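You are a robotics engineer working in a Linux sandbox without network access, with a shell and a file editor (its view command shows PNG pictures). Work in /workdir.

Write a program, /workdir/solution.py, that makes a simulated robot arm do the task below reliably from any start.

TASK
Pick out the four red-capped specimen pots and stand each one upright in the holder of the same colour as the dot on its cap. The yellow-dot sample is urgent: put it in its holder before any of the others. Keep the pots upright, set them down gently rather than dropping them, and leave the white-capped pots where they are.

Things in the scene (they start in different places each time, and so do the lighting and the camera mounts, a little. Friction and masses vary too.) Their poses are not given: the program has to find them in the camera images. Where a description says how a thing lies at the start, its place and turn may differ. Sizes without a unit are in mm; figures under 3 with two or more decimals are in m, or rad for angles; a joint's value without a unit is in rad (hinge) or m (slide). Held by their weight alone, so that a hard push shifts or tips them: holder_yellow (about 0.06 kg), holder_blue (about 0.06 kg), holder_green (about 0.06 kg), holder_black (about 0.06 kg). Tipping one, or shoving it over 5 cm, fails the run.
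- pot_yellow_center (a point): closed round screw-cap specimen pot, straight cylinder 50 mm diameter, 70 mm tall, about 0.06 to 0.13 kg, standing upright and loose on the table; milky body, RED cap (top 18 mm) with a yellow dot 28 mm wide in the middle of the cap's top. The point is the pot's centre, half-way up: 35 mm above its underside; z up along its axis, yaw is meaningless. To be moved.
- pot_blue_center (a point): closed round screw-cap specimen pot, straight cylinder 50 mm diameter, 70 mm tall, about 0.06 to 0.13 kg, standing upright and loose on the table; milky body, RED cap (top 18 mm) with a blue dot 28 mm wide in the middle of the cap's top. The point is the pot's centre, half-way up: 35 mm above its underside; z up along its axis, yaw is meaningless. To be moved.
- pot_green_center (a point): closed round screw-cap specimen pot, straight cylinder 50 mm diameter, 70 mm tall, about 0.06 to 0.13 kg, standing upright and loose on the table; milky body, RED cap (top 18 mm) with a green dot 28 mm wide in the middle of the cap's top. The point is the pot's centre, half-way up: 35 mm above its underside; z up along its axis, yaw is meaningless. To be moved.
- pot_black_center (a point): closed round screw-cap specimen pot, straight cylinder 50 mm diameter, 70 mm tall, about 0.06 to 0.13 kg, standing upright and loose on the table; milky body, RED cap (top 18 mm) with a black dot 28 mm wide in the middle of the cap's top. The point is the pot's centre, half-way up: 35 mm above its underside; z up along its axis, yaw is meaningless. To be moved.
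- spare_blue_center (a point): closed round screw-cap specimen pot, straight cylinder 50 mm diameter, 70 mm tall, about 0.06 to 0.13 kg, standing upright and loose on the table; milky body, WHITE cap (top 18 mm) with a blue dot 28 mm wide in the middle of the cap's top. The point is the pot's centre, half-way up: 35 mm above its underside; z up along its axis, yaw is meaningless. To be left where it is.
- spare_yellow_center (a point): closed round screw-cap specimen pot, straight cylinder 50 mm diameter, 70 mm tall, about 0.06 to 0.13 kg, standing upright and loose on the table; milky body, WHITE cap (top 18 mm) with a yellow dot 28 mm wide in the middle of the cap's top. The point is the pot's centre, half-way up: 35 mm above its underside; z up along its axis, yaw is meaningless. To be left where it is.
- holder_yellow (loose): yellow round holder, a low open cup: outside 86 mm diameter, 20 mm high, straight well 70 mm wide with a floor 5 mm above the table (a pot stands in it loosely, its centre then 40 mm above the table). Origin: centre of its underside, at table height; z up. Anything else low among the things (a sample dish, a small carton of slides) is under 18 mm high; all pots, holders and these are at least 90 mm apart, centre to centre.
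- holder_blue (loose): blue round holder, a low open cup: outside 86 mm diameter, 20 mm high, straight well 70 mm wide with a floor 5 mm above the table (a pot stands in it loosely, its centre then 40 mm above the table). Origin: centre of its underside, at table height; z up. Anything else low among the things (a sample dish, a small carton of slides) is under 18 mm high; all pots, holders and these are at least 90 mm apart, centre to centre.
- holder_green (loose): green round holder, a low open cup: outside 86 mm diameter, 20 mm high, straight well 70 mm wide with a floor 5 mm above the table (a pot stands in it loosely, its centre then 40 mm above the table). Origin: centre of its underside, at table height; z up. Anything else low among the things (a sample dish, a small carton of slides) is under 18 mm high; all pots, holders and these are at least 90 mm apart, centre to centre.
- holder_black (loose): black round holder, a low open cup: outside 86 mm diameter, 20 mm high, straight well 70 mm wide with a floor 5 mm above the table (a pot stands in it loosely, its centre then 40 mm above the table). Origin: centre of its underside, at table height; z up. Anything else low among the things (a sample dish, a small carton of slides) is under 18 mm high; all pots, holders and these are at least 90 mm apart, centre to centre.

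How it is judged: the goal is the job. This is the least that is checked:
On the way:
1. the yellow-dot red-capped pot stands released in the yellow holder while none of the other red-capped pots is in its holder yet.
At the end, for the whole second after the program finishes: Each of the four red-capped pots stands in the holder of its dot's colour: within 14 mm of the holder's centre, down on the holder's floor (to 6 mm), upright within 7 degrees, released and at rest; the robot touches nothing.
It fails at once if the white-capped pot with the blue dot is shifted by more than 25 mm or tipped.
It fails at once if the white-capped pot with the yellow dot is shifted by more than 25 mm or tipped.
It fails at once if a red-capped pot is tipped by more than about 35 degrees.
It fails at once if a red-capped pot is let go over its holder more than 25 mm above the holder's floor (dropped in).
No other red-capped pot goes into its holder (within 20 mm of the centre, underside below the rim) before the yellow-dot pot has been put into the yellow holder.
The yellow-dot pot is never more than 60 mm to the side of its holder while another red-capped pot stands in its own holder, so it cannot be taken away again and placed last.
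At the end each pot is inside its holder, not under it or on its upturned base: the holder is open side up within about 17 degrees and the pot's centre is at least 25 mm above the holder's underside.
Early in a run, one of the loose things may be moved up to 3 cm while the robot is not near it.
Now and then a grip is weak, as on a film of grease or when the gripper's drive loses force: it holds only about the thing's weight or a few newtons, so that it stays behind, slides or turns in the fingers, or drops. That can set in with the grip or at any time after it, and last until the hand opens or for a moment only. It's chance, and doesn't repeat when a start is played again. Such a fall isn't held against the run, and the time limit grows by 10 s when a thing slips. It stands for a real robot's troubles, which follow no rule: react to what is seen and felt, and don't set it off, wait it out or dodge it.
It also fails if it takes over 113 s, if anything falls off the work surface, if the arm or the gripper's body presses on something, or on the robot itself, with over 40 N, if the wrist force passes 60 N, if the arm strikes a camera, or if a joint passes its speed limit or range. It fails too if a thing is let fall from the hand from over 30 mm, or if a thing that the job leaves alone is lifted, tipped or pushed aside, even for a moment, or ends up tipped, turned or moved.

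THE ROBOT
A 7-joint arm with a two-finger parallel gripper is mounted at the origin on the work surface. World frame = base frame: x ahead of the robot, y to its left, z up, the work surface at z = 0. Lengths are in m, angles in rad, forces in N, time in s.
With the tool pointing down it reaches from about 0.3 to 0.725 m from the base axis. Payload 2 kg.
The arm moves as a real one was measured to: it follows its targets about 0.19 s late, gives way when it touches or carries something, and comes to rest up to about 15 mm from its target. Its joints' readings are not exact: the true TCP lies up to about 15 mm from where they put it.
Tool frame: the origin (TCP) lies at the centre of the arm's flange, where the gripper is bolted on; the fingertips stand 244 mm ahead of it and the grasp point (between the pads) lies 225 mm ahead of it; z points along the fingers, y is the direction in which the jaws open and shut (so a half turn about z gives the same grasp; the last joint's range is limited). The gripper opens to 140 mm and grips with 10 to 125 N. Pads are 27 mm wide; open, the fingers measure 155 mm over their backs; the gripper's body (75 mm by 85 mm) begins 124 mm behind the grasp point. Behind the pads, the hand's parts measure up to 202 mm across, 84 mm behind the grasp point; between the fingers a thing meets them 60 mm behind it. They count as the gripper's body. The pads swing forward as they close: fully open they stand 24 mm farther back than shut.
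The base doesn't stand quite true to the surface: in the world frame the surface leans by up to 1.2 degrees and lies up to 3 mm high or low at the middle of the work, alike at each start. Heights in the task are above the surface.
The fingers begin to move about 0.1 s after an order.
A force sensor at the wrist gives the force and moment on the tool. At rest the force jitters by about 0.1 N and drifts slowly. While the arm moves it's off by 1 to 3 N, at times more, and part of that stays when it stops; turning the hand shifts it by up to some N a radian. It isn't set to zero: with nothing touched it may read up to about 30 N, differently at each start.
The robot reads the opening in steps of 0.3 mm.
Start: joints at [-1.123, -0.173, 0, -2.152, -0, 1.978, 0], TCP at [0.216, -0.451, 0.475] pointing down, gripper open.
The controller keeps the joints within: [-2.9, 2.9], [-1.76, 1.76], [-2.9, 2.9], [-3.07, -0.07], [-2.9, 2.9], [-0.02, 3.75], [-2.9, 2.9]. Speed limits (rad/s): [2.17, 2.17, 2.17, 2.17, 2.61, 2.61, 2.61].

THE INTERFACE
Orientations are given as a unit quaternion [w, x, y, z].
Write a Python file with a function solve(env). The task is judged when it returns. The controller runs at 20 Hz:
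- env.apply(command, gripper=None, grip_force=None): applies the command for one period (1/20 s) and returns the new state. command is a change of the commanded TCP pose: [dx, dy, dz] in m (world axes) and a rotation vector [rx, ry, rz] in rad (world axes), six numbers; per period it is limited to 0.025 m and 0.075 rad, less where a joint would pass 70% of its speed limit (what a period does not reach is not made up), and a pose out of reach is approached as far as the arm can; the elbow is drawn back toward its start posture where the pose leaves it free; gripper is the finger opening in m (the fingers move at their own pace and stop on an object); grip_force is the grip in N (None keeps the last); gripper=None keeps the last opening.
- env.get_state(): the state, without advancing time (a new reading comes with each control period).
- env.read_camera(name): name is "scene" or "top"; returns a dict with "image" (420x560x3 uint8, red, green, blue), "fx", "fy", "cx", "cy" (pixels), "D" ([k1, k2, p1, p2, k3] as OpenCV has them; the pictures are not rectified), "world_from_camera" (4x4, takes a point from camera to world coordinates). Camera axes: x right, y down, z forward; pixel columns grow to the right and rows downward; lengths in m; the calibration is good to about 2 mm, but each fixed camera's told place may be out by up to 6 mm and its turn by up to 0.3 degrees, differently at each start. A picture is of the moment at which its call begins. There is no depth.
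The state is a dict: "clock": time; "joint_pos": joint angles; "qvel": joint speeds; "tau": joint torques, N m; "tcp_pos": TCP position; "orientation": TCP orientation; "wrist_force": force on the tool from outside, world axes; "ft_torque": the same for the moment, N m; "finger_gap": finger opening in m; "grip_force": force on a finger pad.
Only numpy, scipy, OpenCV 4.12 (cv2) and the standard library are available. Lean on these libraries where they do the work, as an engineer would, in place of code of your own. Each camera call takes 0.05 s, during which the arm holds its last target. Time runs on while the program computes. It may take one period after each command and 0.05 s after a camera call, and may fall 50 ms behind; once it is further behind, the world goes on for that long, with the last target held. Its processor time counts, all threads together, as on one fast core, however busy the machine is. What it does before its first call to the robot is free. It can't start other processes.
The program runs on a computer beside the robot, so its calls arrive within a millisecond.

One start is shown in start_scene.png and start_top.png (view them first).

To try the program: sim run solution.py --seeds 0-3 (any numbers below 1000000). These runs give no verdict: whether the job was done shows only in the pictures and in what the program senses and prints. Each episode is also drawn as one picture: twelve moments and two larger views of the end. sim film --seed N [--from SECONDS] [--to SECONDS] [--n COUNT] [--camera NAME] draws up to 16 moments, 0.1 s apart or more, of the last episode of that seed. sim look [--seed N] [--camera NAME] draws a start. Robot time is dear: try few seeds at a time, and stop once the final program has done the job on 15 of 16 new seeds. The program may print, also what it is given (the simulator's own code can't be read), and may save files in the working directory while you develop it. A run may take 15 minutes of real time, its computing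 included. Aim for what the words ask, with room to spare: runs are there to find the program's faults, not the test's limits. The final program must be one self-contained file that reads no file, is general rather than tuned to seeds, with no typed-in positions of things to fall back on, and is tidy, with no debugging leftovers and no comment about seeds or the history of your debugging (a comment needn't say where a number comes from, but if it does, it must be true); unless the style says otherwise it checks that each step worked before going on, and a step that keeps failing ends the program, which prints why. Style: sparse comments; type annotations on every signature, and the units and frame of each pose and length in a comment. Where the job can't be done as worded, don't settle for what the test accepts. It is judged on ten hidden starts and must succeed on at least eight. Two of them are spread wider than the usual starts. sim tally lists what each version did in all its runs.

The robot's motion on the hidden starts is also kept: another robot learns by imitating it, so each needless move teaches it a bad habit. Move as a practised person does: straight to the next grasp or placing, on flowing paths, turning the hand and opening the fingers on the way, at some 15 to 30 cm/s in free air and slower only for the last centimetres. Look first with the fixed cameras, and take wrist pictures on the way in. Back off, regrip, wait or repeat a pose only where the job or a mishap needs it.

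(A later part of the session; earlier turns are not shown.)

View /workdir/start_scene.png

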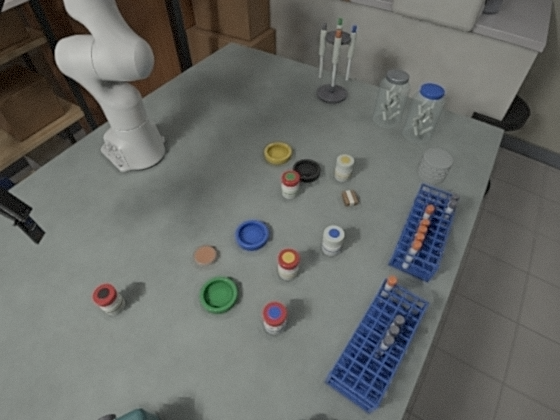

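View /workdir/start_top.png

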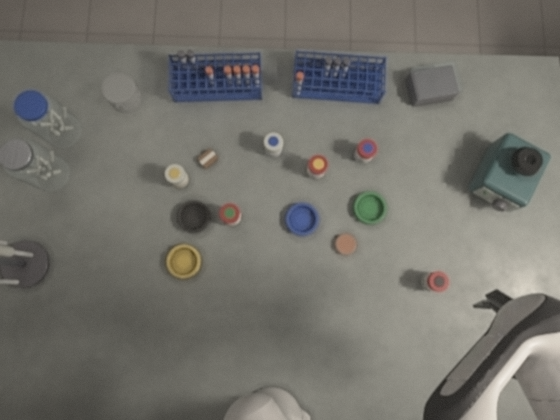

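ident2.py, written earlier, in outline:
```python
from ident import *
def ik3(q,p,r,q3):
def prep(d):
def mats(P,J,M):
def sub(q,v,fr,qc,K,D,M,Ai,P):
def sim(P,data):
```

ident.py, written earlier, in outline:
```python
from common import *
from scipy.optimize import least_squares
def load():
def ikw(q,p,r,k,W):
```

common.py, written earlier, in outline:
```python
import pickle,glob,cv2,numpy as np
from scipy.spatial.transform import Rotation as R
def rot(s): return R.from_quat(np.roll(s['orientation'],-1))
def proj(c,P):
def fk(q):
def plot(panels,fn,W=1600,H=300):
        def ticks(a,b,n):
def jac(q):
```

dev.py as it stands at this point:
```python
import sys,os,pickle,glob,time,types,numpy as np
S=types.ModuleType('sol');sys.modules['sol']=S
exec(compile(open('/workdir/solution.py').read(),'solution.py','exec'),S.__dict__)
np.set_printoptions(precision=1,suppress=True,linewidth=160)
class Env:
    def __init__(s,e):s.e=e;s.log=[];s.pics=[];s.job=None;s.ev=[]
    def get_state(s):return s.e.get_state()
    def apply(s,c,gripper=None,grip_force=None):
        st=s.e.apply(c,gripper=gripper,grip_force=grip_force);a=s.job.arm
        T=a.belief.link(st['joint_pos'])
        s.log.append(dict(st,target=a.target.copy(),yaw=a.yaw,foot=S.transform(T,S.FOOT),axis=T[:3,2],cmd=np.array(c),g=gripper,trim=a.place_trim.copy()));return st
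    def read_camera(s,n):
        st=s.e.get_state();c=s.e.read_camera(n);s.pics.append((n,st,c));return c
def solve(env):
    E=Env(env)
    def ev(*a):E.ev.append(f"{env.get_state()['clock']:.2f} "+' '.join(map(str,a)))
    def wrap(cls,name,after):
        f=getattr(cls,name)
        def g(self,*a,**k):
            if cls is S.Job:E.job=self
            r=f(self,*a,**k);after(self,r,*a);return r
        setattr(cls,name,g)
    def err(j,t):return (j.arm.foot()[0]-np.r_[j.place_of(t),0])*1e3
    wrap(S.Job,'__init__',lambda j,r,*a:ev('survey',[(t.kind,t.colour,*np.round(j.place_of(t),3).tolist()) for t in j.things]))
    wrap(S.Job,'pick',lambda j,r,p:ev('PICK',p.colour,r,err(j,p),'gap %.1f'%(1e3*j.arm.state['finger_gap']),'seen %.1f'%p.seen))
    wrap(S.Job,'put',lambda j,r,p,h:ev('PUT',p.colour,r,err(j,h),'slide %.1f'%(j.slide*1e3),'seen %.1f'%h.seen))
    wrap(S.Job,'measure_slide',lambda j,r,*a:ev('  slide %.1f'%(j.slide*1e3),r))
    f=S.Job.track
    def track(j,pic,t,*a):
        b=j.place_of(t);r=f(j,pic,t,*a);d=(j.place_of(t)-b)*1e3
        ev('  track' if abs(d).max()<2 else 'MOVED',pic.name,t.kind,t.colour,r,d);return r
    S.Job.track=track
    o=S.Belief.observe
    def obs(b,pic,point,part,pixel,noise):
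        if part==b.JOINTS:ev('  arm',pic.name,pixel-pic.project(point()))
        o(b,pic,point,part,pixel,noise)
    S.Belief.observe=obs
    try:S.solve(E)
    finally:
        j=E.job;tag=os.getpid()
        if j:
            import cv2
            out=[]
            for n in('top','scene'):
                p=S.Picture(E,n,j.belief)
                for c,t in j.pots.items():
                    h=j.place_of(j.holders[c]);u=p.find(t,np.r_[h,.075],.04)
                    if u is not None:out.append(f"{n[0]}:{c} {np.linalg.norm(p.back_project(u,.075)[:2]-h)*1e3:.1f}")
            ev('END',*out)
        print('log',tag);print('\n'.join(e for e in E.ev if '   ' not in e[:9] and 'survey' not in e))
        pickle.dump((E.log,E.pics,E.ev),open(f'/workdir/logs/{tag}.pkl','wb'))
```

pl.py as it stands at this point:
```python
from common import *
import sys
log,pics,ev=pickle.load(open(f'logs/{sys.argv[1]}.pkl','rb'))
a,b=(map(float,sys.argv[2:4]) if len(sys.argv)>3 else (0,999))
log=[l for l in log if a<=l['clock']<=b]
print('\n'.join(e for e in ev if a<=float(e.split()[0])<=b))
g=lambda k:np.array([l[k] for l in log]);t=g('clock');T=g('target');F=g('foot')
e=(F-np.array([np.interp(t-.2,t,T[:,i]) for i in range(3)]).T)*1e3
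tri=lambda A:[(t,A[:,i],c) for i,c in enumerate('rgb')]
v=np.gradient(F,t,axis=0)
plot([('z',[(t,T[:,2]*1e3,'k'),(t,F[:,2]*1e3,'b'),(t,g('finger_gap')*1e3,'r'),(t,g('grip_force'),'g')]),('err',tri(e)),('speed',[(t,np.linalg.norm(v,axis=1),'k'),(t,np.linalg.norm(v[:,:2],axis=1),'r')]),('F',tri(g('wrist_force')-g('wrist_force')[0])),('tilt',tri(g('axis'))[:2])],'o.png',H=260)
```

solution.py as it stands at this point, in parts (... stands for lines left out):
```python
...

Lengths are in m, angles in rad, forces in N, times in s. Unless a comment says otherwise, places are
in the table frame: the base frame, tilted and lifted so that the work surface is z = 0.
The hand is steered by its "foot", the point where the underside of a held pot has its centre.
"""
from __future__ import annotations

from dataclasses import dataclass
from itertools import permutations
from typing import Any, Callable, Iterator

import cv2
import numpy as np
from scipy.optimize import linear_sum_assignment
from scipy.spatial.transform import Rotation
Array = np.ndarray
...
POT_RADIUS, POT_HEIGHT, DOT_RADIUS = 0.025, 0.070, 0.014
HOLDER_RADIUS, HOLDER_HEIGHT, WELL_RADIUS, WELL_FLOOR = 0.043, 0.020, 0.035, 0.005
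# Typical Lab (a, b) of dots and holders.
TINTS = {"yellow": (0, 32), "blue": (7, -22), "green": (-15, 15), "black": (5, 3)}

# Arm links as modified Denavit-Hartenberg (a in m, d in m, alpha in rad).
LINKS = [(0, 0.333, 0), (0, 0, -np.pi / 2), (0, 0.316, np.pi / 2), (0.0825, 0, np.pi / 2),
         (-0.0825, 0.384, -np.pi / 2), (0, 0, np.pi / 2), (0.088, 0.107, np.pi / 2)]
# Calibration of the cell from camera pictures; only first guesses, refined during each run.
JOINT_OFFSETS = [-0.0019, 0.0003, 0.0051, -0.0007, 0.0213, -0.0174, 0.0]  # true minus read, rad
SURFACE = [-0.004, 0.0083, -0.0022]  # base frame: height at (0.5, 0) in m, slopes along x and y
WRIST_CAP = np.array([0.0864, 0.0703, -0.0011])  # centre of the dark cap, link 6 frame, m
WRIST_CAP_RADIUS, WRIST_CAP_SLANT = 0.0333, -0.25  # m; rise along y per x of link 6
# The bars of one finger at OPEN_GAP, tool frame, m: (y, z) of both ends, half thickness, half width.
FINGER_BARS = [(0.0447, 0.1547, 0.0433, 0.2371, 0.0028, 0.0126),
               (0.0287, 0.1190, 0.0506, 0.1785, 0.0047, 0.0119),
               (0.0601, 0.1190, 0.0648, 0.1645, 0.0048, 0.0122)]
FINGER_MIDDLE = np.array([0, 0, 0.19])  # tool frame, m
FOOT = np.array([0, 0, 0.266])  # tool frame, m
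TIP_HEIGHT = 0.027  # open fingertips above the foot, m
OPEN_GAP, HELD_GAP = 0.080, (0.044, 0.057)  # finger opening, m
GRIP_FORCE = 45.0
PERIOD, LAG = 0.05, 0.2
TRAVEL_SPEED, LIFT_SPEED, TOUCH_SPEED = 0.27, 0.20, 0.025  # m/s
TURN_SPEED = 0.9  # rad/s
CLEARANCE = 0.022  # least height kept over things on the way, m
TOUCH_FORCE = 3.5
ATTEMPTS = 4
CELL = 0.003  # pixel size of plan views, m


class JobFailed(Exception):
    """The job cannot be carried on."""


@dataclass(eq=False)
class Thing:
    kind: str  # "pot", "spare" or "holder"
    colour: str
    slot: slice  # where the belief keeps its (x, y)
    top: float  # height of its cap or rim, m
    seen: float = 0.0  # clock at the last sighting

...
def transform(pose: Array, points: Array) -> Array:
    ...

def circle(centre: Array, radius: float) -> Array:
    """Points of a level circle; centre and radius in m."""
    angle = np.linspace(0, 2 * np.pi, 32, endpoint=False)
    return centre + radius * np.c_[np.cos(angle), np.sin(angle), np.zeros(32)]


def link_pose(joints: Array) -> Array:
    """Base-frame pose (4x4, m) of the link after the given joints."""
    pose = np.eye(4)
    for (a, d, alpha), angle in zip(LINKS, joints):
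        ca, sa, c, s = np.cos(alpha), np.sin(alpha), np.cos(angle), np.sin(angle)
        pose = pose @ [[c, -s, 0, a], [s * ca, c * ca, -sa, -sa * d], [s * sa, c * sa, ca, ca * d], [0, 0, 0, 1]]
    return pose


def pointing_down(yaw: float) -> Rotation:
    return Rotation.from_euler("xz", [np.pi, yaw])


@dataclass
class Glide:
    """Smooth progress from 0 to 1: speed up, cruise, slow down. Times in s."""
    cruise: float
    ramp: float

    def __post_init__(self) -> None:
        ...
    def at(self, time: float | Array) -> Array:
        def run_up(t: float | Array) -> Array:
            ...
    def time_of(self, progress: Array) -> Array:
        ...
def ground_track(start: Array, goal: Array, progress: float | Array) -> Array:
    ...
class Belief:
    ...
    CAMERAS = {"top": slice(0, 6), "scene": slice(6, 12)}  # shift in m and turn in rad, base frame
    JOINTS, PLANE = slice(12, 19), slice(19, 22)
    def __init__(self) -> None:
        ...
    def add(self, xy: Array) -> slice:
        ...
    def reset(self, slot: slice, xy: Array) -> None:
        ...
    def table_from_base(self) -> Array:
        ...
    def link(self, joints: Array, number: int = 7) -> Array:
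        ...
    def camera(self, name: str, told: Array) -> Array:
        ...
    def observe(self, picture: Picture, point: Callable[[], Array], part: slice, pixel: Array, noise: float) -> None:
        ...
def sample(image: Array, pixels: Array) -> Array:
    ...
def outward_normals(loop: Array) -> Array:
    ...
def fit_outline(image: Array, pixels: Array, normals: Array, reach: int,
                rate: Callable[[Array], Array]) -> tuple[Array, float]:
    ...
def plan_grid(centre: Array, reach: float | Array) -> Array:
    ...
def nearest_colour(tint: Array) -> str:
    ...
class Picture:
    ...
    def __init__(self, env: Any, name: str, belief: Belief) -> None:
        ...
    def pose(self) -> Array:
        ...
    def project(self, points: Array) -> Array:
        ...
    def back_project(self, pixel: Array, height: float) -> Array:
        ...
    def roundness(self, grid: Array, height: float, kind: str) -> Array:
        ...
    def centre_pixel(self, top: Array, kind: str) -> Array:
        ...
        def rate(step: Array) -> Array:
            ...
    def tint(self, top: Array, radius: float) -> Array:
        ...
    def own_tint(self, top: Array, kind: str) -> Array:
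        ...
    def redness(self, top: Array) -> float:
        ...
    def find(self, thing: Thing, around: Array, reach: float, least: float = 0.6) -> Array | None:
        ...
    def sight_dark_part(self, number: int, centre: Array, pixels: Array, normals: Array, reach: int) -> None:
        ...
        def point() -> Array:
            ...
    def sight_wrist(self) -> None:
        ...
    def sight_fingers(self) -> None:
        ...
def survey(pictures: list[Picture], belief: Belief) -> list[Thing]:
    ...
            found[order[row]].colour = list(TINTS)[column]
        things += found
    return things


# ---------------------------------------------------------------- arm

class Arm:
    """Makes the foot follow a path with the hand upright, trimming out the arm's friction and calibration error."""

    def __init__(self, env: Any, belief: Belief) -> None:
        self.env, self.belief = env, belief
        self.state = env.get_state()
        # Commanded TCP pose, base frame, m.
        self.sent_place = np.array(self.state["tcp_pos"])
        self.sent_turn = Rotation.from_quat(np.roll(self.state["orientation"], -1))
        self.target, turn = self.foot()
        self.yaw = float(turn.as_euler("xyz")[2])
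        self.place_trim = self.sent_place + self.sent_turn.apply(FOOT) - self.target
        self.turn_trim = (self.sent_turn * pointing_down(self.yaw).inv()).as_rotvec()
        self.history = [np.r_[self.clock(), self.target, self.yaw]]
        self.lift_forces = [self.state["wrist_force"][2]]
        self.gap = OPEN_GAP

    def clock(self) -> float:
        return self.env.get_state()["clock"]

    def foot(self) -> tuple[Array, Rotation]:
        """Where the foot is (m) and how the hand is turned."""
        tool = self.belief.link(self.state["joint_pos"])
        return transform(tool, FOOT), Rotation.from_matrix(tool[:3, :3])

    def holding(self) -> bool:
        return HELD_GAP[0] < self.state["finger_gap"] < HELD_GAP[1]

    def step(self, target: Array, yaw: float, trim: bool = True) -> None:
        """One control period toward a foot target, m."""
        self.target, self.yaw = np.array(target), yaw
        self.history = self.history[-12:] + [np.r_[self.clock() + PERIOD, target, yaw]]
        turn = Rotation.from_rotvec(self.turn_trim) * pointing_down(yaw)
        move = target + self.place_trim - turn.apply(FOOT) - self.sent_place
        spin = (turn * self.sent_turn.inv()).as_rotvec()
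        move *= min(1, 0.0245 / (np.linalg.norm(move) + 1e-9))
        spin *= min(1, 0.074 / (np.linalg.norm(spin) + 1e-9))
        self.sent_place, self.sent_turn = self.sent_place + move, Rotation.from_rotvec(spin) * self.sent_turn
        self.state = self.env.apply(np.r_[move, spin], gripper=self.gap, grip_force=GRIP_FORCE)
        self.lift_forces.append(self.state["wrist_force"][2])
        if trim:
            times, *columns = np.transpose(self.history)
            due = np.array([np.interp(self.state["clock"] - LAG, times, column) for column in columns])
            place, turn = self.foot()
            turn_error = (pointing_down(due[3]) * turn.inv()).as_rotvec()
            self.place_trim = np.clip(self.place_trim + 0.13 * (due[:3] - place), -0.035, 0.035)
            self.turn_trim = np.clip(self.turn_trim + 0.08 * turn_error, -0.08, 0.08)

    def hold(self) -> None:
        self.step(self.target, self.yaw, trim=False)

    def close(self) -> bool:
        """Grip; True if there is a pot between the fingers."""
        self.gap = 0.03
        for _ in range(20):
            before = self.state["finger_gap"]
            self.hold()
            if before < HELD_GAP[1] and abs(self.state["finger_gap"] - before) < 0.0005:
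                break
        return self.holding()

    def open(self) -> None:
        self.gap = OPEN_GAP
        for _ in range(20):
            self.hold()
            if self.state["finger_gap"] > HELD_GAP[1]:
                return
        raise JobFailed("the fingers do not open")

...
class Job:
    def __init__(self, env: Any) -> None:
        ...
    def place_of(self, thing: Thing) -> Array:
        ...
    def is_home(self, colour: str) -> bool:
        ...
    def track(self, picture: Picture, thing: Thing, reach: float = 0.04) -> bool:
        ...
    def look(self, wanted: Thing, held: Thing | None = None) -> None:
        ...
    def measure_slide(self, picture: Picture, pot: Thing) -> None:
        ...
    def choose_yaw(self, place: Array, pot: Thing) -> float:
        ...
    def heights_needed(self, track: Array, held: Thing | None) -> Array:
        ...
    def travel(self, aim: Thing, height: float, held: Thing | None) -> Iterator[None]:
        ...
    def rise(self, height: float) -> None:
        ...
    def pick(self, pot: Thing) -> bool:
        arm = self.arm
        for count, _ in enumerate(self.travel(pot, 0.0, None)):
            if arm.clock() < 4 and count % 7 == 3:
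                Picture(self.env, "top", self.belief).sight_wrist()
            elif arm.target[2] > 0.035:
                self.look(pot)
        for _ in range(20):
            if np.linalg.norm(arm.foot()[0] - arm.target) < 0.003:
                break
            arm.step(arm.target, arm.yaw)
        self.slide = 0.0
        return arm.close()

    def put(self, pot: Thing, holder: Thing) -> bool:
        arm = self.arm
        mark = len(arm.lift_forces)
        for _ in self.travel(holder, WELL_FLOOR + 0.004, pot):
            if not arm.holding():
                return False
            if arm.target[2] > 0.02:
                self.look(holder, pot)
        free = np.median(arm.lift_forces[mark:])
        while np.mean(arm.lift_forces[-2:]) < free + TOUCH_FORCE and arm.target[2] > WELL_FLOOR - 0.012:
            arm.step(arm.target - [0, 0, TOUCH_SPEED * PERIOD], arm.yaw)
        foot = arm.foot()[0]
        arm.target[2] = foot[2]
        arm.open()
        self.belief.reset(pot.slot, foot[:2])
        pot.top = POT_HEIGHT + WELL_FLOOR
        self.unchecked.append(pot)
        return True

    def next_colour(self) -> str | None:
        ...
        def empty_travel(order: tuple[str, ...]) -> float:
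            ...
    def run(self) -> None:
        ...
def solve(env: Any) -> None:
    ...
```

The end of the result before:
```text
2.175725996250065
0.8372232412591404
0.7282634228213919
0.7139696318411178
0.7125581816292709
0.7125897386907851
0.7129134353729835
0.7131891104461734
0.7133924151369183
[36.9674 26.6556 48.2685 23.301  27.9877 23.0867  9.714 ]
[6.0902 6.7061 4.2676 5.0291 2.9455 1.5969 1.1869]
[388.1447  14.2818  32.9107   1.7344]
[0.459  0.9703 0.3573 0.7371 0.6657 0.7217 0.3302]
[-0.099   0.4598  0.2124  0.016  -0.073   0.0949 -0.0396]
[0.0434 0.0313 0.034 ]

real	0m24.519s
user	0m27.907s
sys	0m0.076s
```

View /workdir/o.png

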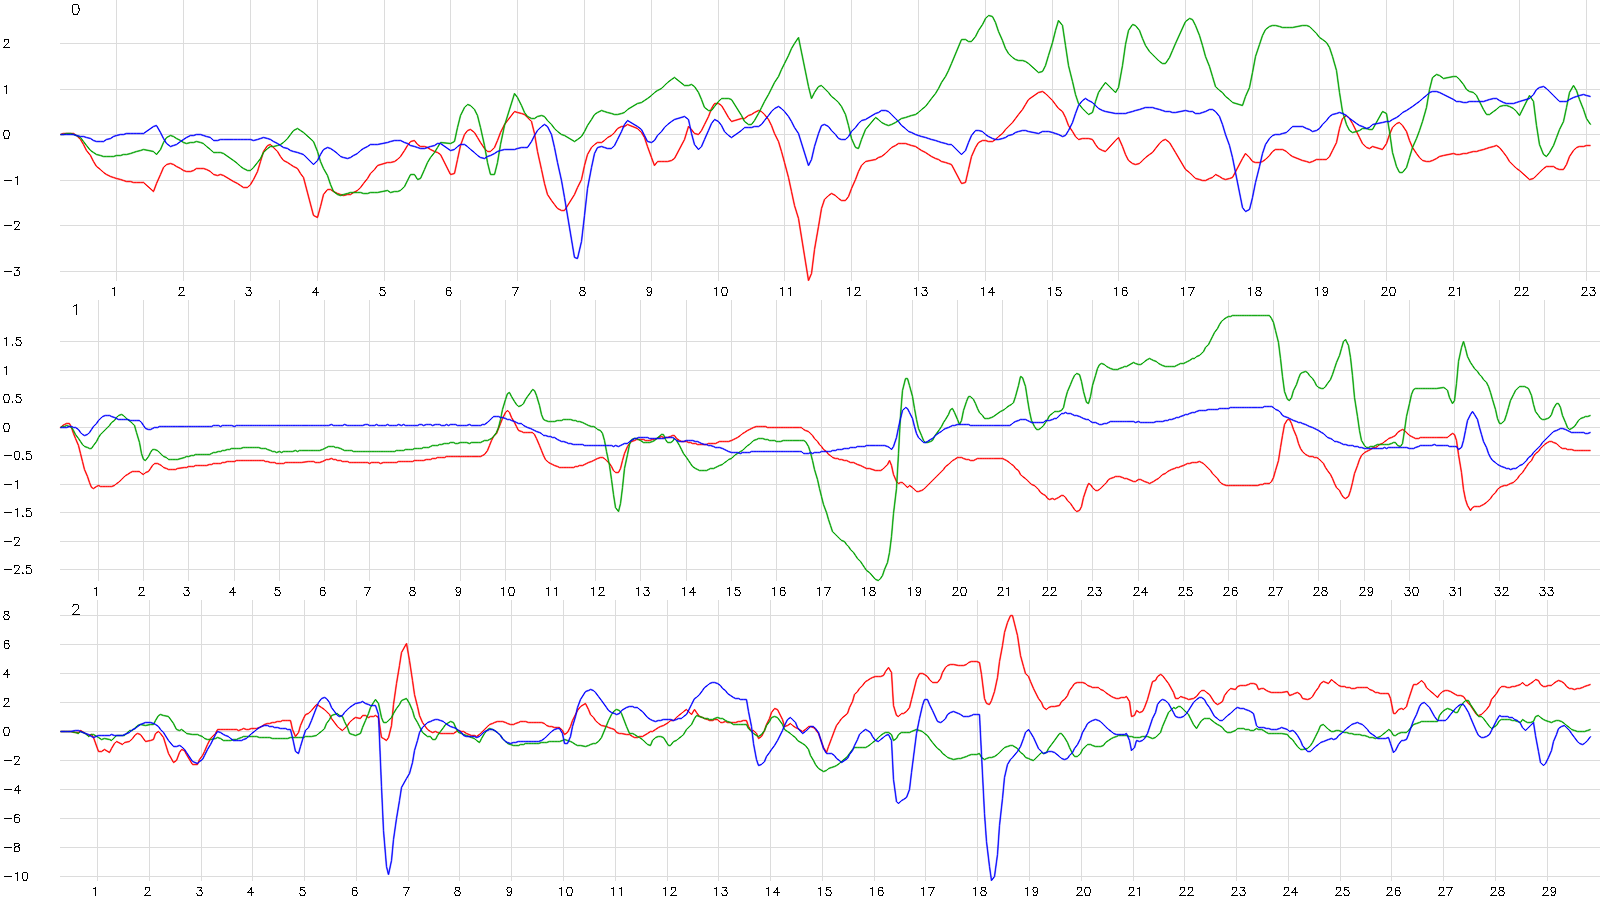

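```bash
cd /workdir; python3 - <<'E'
s=open('solution.py').read()
a=s.index('class Arm:');b=s.index('    def hold(self)')
s=s[:a]+'''class Arm:
    """Makes the foot follow a path with the hand upright.

    The arm is a soft spring working against friction, so the pose it is sent leads the wanted pose by
    the stretch that the motion needs; feedback takes out what is left.
    """

    def __init__(self, env: Any, belief: Belief) -> None:
        self.env, self.belief = env, belief
        self.state = env.get_state()
        self.rest = self.state["joint_pos"].copy()
        self.sent = self.rest.copy()  # joints of the pose last sent
        self.plan = deque([np.r_[self.clock() - i * PERIOD, self.rest] for i in range(6, -1, -1)], maxlen=7)
        self.rubbing, self.trim = np.zeros(7), np.zeros(7)
        tool = belief.link(self.rest)
        self.target, self.yaw = transform(tool, FOOT), float(np.arctan2(tool[1, 0], tool[0, 0]))
        self.lean = pose_error(tool, hand_pose(self.target, self.yaw))[3:]
        self.lift_forces = [self.state["wrist_force"][2]]
        self.gap = OPEN_GAP

    def clock(self) -> float:
        return self.env.get_state()["clock"]

    def foot(self) -> Array:
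        """Where the foot is, m."""
        return transform(self.belief.link(self.state["joint_pos"]), FOOT)

    def holding(self) -> bool:
        return HELD_GAP[0] < self.state["finger_gap"] < HELD_GAP[1]

    def step(self, target: Array, yaw: float, correct: bool = True) -> None:
        """One control period toward a foot target, m."""
        self.target, self.yaw, self.lean = np.array(target), yaw, 0.9 * self.lean
        now, last = self.clock() + PERIOD, self.plan[-1][1:]
        jacobian = tool_jacobian(last)
        inverse = np.linalg.pinv(jacobian)
        joints = last + (np.eye(7) - inverse @ jacobian) @ (ELBOW_PULL * (self.rest - last))
        for _ in range(3):
            joints += inverse @ pose_error(hand_pose(target, yaw, self.lean), self.belief.link(joints))
        self.plan.append(np.r_[now, joints])
        times, plan = np.array(self.plan)[:, 0] - now, np.array(self.plan)[:, 1:]

        half_acceleration, speed, wanted = np.polyfit(times[-G['n']:] + G['mid'], plan[-G['n']:], 2)
        self.rubbing = np.clip(self.rubbing + (joints - last) / G['dahl'], -1, 1)
        linear, angular = jacobian[:3].T @ jacobian[:3], jacobian[3:].T @ jacobian[3:]
        stiffness, damping, inertia = (np.diag(own) + a * linear + b * angular for own, a, b in (SPRING, DAMPER, MASS))
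        torque = damping @ speed + 2 * inertia @ half_acceleration + G['fs']*FRICTION * self.rubbing
        command = wanted + np.linalg.solve(stiffness, torque)

        due = np.array([np.interp(self.state["clock"] - now - G['mid']-G['lag'], times, column) for column in plan.T])
        error = inverse @ pose_error(link_pose(due), link_pose(self.state["joint_pos"])) * correct
        self.trim = np.clip(self.trim + G['ki'] * error, -0.06, 0.06)
        command += self.trim + G['kp'] * error

        before = link_pose(self.sent)
        change = pose_error(link_pose(command), before)
        excess = max(np.linalg.norm(change[:3]) / 0.024, np.linalg.norm(change[3:]) / 0.072,
                     np.abs(inverse @ change).max() / 0.066, 1)
        self.sent = self.sent + (command - self.sent) / excess
        self.state = self.env.apply(pose_error(link_pose(self.sent), before), gripper=self.gap, grip_force=GRIP_FORCE)
        self.lift_forces.append(self.state["wrist_force"][2])

'''+s[b:]
s=s.replace("trim=False","correct=False").replace("arm.foot()[0]","arm.foot()").replace("from dataclasses","from collections import deque\nfrom dataclasses")
a=s.index('def link_pose');b=s.index('@dataclass\nclass Glide')
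s=s[:a]+'''def link_poses(joints: Array) -> list[Array]:
    """Base-frame poses (4x4, m) of the links after the given joints."""
    poses = [np.eye(4)]
    for (a, d, alpha), angle in zip(LINKS, joints):
        ca, sa, c, s = np.cos(alpha), np.sin(alpha), np.cos(angle), np.sin(angle)
        poses.append(poses[-1] @ [[c, -s, 0, a], [s * ca, c * ca, -sa, -sa * d], [s * sa, c * sa, ca, ca * d],
                                  [0, 0, 0, 1]])
    return poses[1:]


def link_pose(joints: Array) -> Array:
    return link_poses(joints)[-1]


def tool_jacobian(joints: Array) -> Array:
    """TCP shift (m) and turn (rad) per joint angle, base frame."""
    poses = np.array(link_poses(joints))
    axes, origins = poses[:, :3, 2], poses[:, :3, 3]
    return np.c_[np.cross(axes, origins[-1] - origins), axes].T


def pose_error(goal: Array, pose: Array) -> Array:
    """Shift (m) and rotation vector (rad) that take a 4x4 pose to a goal, in the frame of both."""
    return np.r_[goal[:3, 3] - pose[:3, 3], Rotation.from_matrix(goal[:3, :3] @ pose[:3, :3].T).as_rotvec()]


def hand_pose(foot: Array, yaw: float, lean: Array = np.zeros(3)) -> Array:
    """Tool pose (4x4, m) with the foot at a point (m), pointing down but for the rotation vector lean."""
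    pose = np.eye(4)
    pose[:3, :3] = (Rotation.from_rotvec(lean) * Rotation.from_euler("xz", [np.pi, yaw])).as_matrix()
    pose[:3, 3] = foot - pose[:3, :3] @ FOOT
    return pose


'''+s[b:]
s=s.replace("# Calibration of the cell",'''# The arm's response, fitted to recorded motion, SI units: (per joint, TCP linear, TCP angular).
SPRING = ([37.0, 26.7, 48.3, 23.3, 28.0, 23.1, 9.7], 388.0, 14.3)
DAMPER = ([6.1, 6.7, 4.3, 5.0, 2.9, 1.6, 1.2], 33.0, 1.7)
MASS = ([0.15, 0.5, 0.15, 0.15, 0.04, 0.04, 0.04], 4.5, 0.0)
FRICTION = np.array([0.46, 0.97, 0.36, 0.74, 0.67, 0.72, 0.33])  # N m
ELBOW_PULL = 0.035 * np.array([0, 1, 1, 1, 1, 1, 0])  # share of the way to the start posture per period
G=dict(n=4,mid=.06,dahl=.003,fs=1.,lag=.075,ki=.1,kp=.3)
# Calibration of the cell''')
open('solution.py','w').write(s)
E
sed -i 's/j.arm.foot()\[0\]/j.arm.foot()/; s/,trim=a.place_trim.copy()//' dev.py; sed -i 's/t-.2,t,T/t-.135,t,T/' pl.py
cat > off.py <<'E'
import os;os.environ['OPENBLAS_NUM_THREADS']='1'
from ident2 import *
import solution as S,sys
PL=np.load('plant.npy')
class Env:
    def __init__(s,rng):
        s.P=PL[None].copy();s.P[0,18:25]*=rng.uniform(.85,1.15,7);s.q=Q0[None].copy();s.v=np.zeros((1,7));s.fr=s.v.copy();s.qf=s.q.copy();s.qc=Q0.copy();T=fk(Q0)[-1];s.p=T[:3,3];s.r=R.from_matrix(T[:3,:3]);s.t=0;s.h=[Q0]*12;s.log=[]
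    def get_state(s):return dict(clock=s.t,joint_pos=s.q[0].copy(),wrist_force=np.zeros(3),finger_gap=.049)
    def apply(s,c,gripper=None,grip_force=None):
        if c is None:qn=s.qc
        else:s.p=s.p+c[:3];s.r=R.from_rotvec(c[3:])*s.r;qn=ikw(s.qc,s.p,s.r,.04,np.array([0,0,1,0,1,0,0]))
        K,D,M=mats(s.P,S.tool_jacobian(s.q[0]),dyn(s.q[0])[0] if round(s.t*20)%5==0 else s.M);Ai=np.linalg.inv(M/H+D+H*K);s.M=M[0]-(s.P[0,34]-.1)*np.eye(7)
        for i in range(5):
            s.h=s.h[-10:]+[s.qc+(qn-s.qc)*(i+1)/5];s.qf+=(.7*s.h[-5]+.3*s.h[-6]-s.qf)*(H/(H+s.P[0,33]));s.q,s.v=sub(s.q,s.v,s.fr,s.qf,K,D,M,Ai,s.P)
        s.qc=qn;s.t+=.05;s.log.append((s.t,*S.transform(s.b.link(s.q[0]),S.FOOT),*s.job.arm.target));return s.get_state()
def run(seed,G,show=False):
    S.G.update(G);rng=np.random.default_rng(seed);e=Env(rng);j=S.Job.__new__(S.Job);j.env=e;e.b=j.belief=S.Belief();e.job=j;pts=[]
    while len(pts)<10:
        r,a=rng.uniform(.37,.73),rng.uniform(-.85,.85);p=r*np.array([np.cos(a),np.sin(a)])
        if all(np.linalg.norm(p-q)>.09 for q in pts):pts.append(p)
    j.things=[S.Thing(k,'',j.belief.add(p),.07) for k,p in zip(['pot']*4+['holder']*4+['spare']*2,pts)];j.viewpoint=np.array([.81,-.46]);j.arm=a=S.Arm(e,j.belief);j.slide=0;out=[]
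    for i in range(3):
        for aim,held in((j.things[i],None),(j.things[4+i],j.things[i])):
            st=a.target[:2].copy();n0=len(e.log)
            for k,_ in enumerate(j.travel(aim,0.005,held)):
                if k%8==3 and a.target[2]>.04:e.apply(None)
            for _ in range(5):a.step(a.target,a.yaw)
            L=np.array(e.log[n0:]);g=j.place_of(aim);top=L[:,3].argmax();d=np.linalg.norm(L[:,1:3]-g,axis=1)
            dn=(np.arange(len(L))>top);u=np.linalg.norm(L[:,1:3]-st,axis=1)[~dn&(L[:,3]<.03)]
            out.append([d[dn&(L[:,3]<.05)].max(),d[dn&(L[:,3]<.025)].max(),d[-3],d[-1],abs(L[-3:,3]-.005).max(),u.max() if len(u) else 0,np.sqrt((np.diff(L[:,1:4],3,axis=0)**2).sum(1).mean())])
            for _ in range(6):a.hold()
        j.belief.mean[j.things[i].slot]=pts[4+i]
    if show:
        L=np.array(e.log);t=L[:,0];er=L[:,1:4]-np.array([np.interp(t-S.G['mid']-S.G['lag'],t,L[:,4+i]) for i in range(3)]).T
        plot([('z',[(t,L[:,3],'b'),(t,L[:,6],'k')]),('e',[(t,er[:,i]*1e3,'rgb'[i]) for i in range(3)]),('v',[(t,np.linalg.norm(np.gradient(L[:,1:4],t,axis=0),axis=1),'k')])],'o.png')
    return np.array(out)*1e3
G0=dict(S.G)
def ev(G):
    o=np.vstack([run(s,{**G0,**G}) for s in range(5)]);return f"{str(G):55s} {np.round(o.mean(0),2)} {np.round(o.max(0),1)}"
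if __name__=='__main__':
    from multiprocessing import Pool
    for r in Pool(4).imap(ev,eval(sys.argv[1])):print(r)
    run(0,G0,True)
E
python3 - <<'E'
from ident import *
A=[];b=[]
for l in load()[2][::10]:
    q=l[2]['joint_pos'];J=jac(q)[0];M=dyn(q)[0]-.066*np.eye(7)
    A.append(np.array([np.diag(e).ravel() for e in np.eye(7)]+[(J[:3].T@J[:3]).ravel(),(J[3:].T@J[3:]).ravel()]).T);b.append(M.ravel())
x,r,*_=np.linalg.lstsq(np.vstack(A),np.concatenate(b));print(x,np.sqrt(r/len(b)/49))
E
time python3 off.py "[{},dict(ki=0,kp=0),dict(ki=.05),dict(ki=.2),dict(kp=0),dict(kp=.7),dict(dahl=.001),dict(dahl=.008),dict(fs=.7),dict(n=5,mid=.1),dict(lag=.05),dict(lag=.1)]"
```

View /workdir/o.png

```text
[ 0.2987  0.6742  0.0165 -0.111   0.0834  0.036   0.063   4.6834 -0.0197] [0.048]
{}                                                      [2.3  1.83 0.94 1.06 1.6  1.53 0.67] [4.5 3.5 2.4 2.4 2.6 4.5 0.8]
{'ki': 0, 'kp': 0}                                      [2.26 1.91 1.66 1.63 2.44 2.24 0.66] [4.3 2.8 2.7 2.7 3.4 4.3 0.7]
{'ki': 0.05}                                            [2.1  1.62 1.01 1.12 1.29 1.54 0.67] [4.  3.  2.8 2.8 2.5 4.1 0.8]
{'ki': 0.2}                                             [2.3  2.03 0.71 0.92 2.07 1.56 0.67] [4.2 4.2 2.5 1.7 4.6 5.6 0.8]
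{'kp': 0}                                               [2.65 2.2  1.31 1.31 1.74 1.66 0.66] [5.7 5.3 3.5 3.3 2.8 4.3 0.7]
{'kp': 0.7}                                             [2.46 2.   1.02 1.05 1.33 1.47 0.69] [4.4 3.8 2.6 2.6 2.8 4.8 0.8]
{'dahl': 0.001}                                         [2.36 1.9  1.15 1.24 1.45 1.52 0.65] [4.4 3.5 2.5 2.4 2.5 4.2 0.7]
{'dahl': 0.008}                                         [2.69 2.3  0.79 0.9  1.93 1.79 0.71] [5.  4.5 2.9 2.9 3.2 5.2 0.8]
{'fs': 0.7}                                             [3.23 2.34 1.28 1.35 1.66 3.4  0.66] [5.6 4.  3.2 3.2 3.2 5.5 0.8]
{'n': 5, 'mid': 0.1}                                    [2.54 2.11 0.95 1.05 2.2  1.86 0.63] [4.4 3.4 2.9 2.9 3.2 5.7 0.7]
{'lag': 0.05}                                           [5.67 4.64 2.39 2.47 4.25 2.2  0.69] [9.4 7.4 5.1 5.  5.5 4.6 0.8]
{'lag': 0.1}                                            [4.51 1.98 1.01 0.74 1.03 1.3  0.65] [8.3 3.3 2.  1.7 1.5 4.6 0.7]

real	0m26.710s
user	1m21.399s
sys	0m0.151s
```

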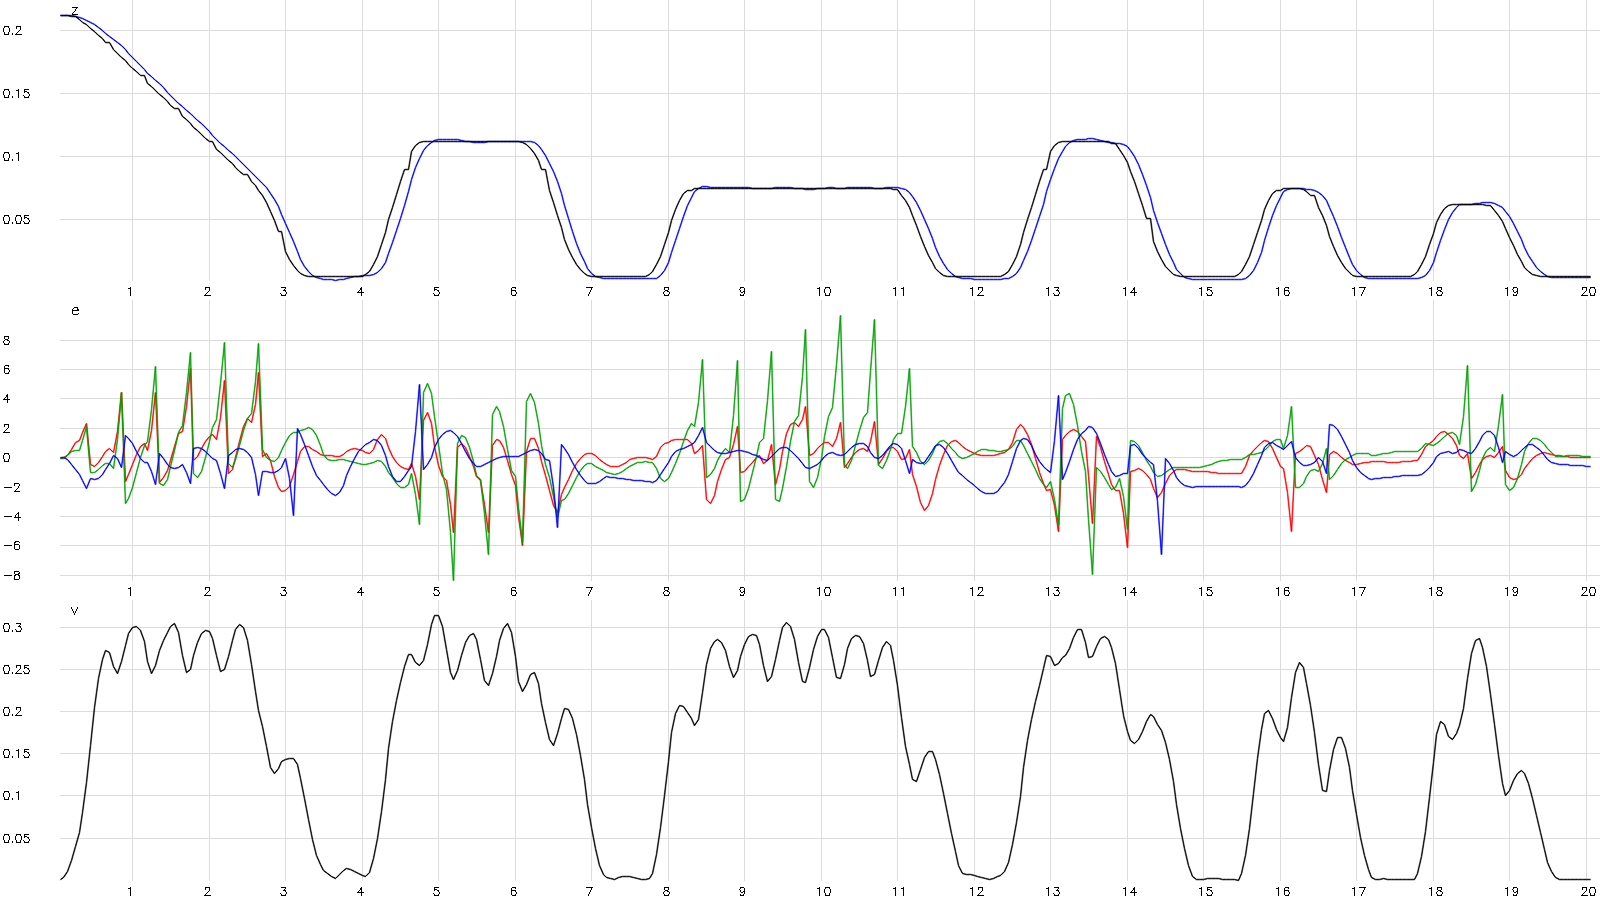

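```bash
cd /workdir; cat > rep.py <<'E'
from common import *
import solution as S,sys,time
class E:
    def __init__(s,st,c):s.st,s.c=st,c
    def get_state(s):return s.st
    def read_camera(s,n):return s.c
def start(pics):
    b=S.Belief();P=[S.Picture(E(st,c),n,b) for n,st,c in pics[:2]];return b,S.survey(P,b)
if __name__=='__main__':
  log,pics,ev=pickle.load(open(f'logs/{sys.argv[1]}.pkl','rb'));b,things=start(pics);things=[t for t in things if t.kind!='spare'];rows=[]
  for n,st,c in pics[:2]+[p for p in pics[2:] if p[0]=='scene'][int(sys.argv[2]):int(sys.argv[3])]:
    t0=time.process_time();p=S.Picture(E(st,c),n,b);t1=time.process_time();row=[];tf=0
    for t in things:
        a=np.r_[b.mean[t.slot],t.top];t2=time.process_time();u=p.find(t,a,.04);tf+=time.process_time()-t2
        g=S.plan_grid(a[:2],.086);f=p.roundness(g,t.top,t.kind)[24:33,24:33].max()
        im=cv2.cvtColor(np.uint8(S.sample(p.lab,p.project(a)+np.dstack(np.meshgrid(*[np.arange(-22,22,.5)]*2)))+[0,128,128]),cv2.COLOR_Lab2BGR)
        cv2.putText(im,f'{f:.2f}',(0,10),0,.4,(0,255,0) if u is not None else (0,0,255));cv2.putText(im,f"{st['clock']:.1f}",(0,85),0,.35,(255,255,255));row.append(im)
    rows.append(np.vstack(row))
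  print(t1-t0,tf);cv2.imwrite(sys.argv[4],np.hstack(rows))
E
python3 rep.py 27499 2 22 a.png; python3 rep.py 27498 4 24 b.png; python3 -c "
import cv2,numpy as np
a,b=cv2.imread('a.png'),cv2.imread('b.png');w=min(a.shape[1],b.shape[1]);cv2.imwrite('o.png',np.vstack([a[:,:w],b[:,:w]]))"
```

View /workdir/o.png

```text
0.004420089999999988 0.016457229999999434
0.004581659999999932 0.011980649999999482
```

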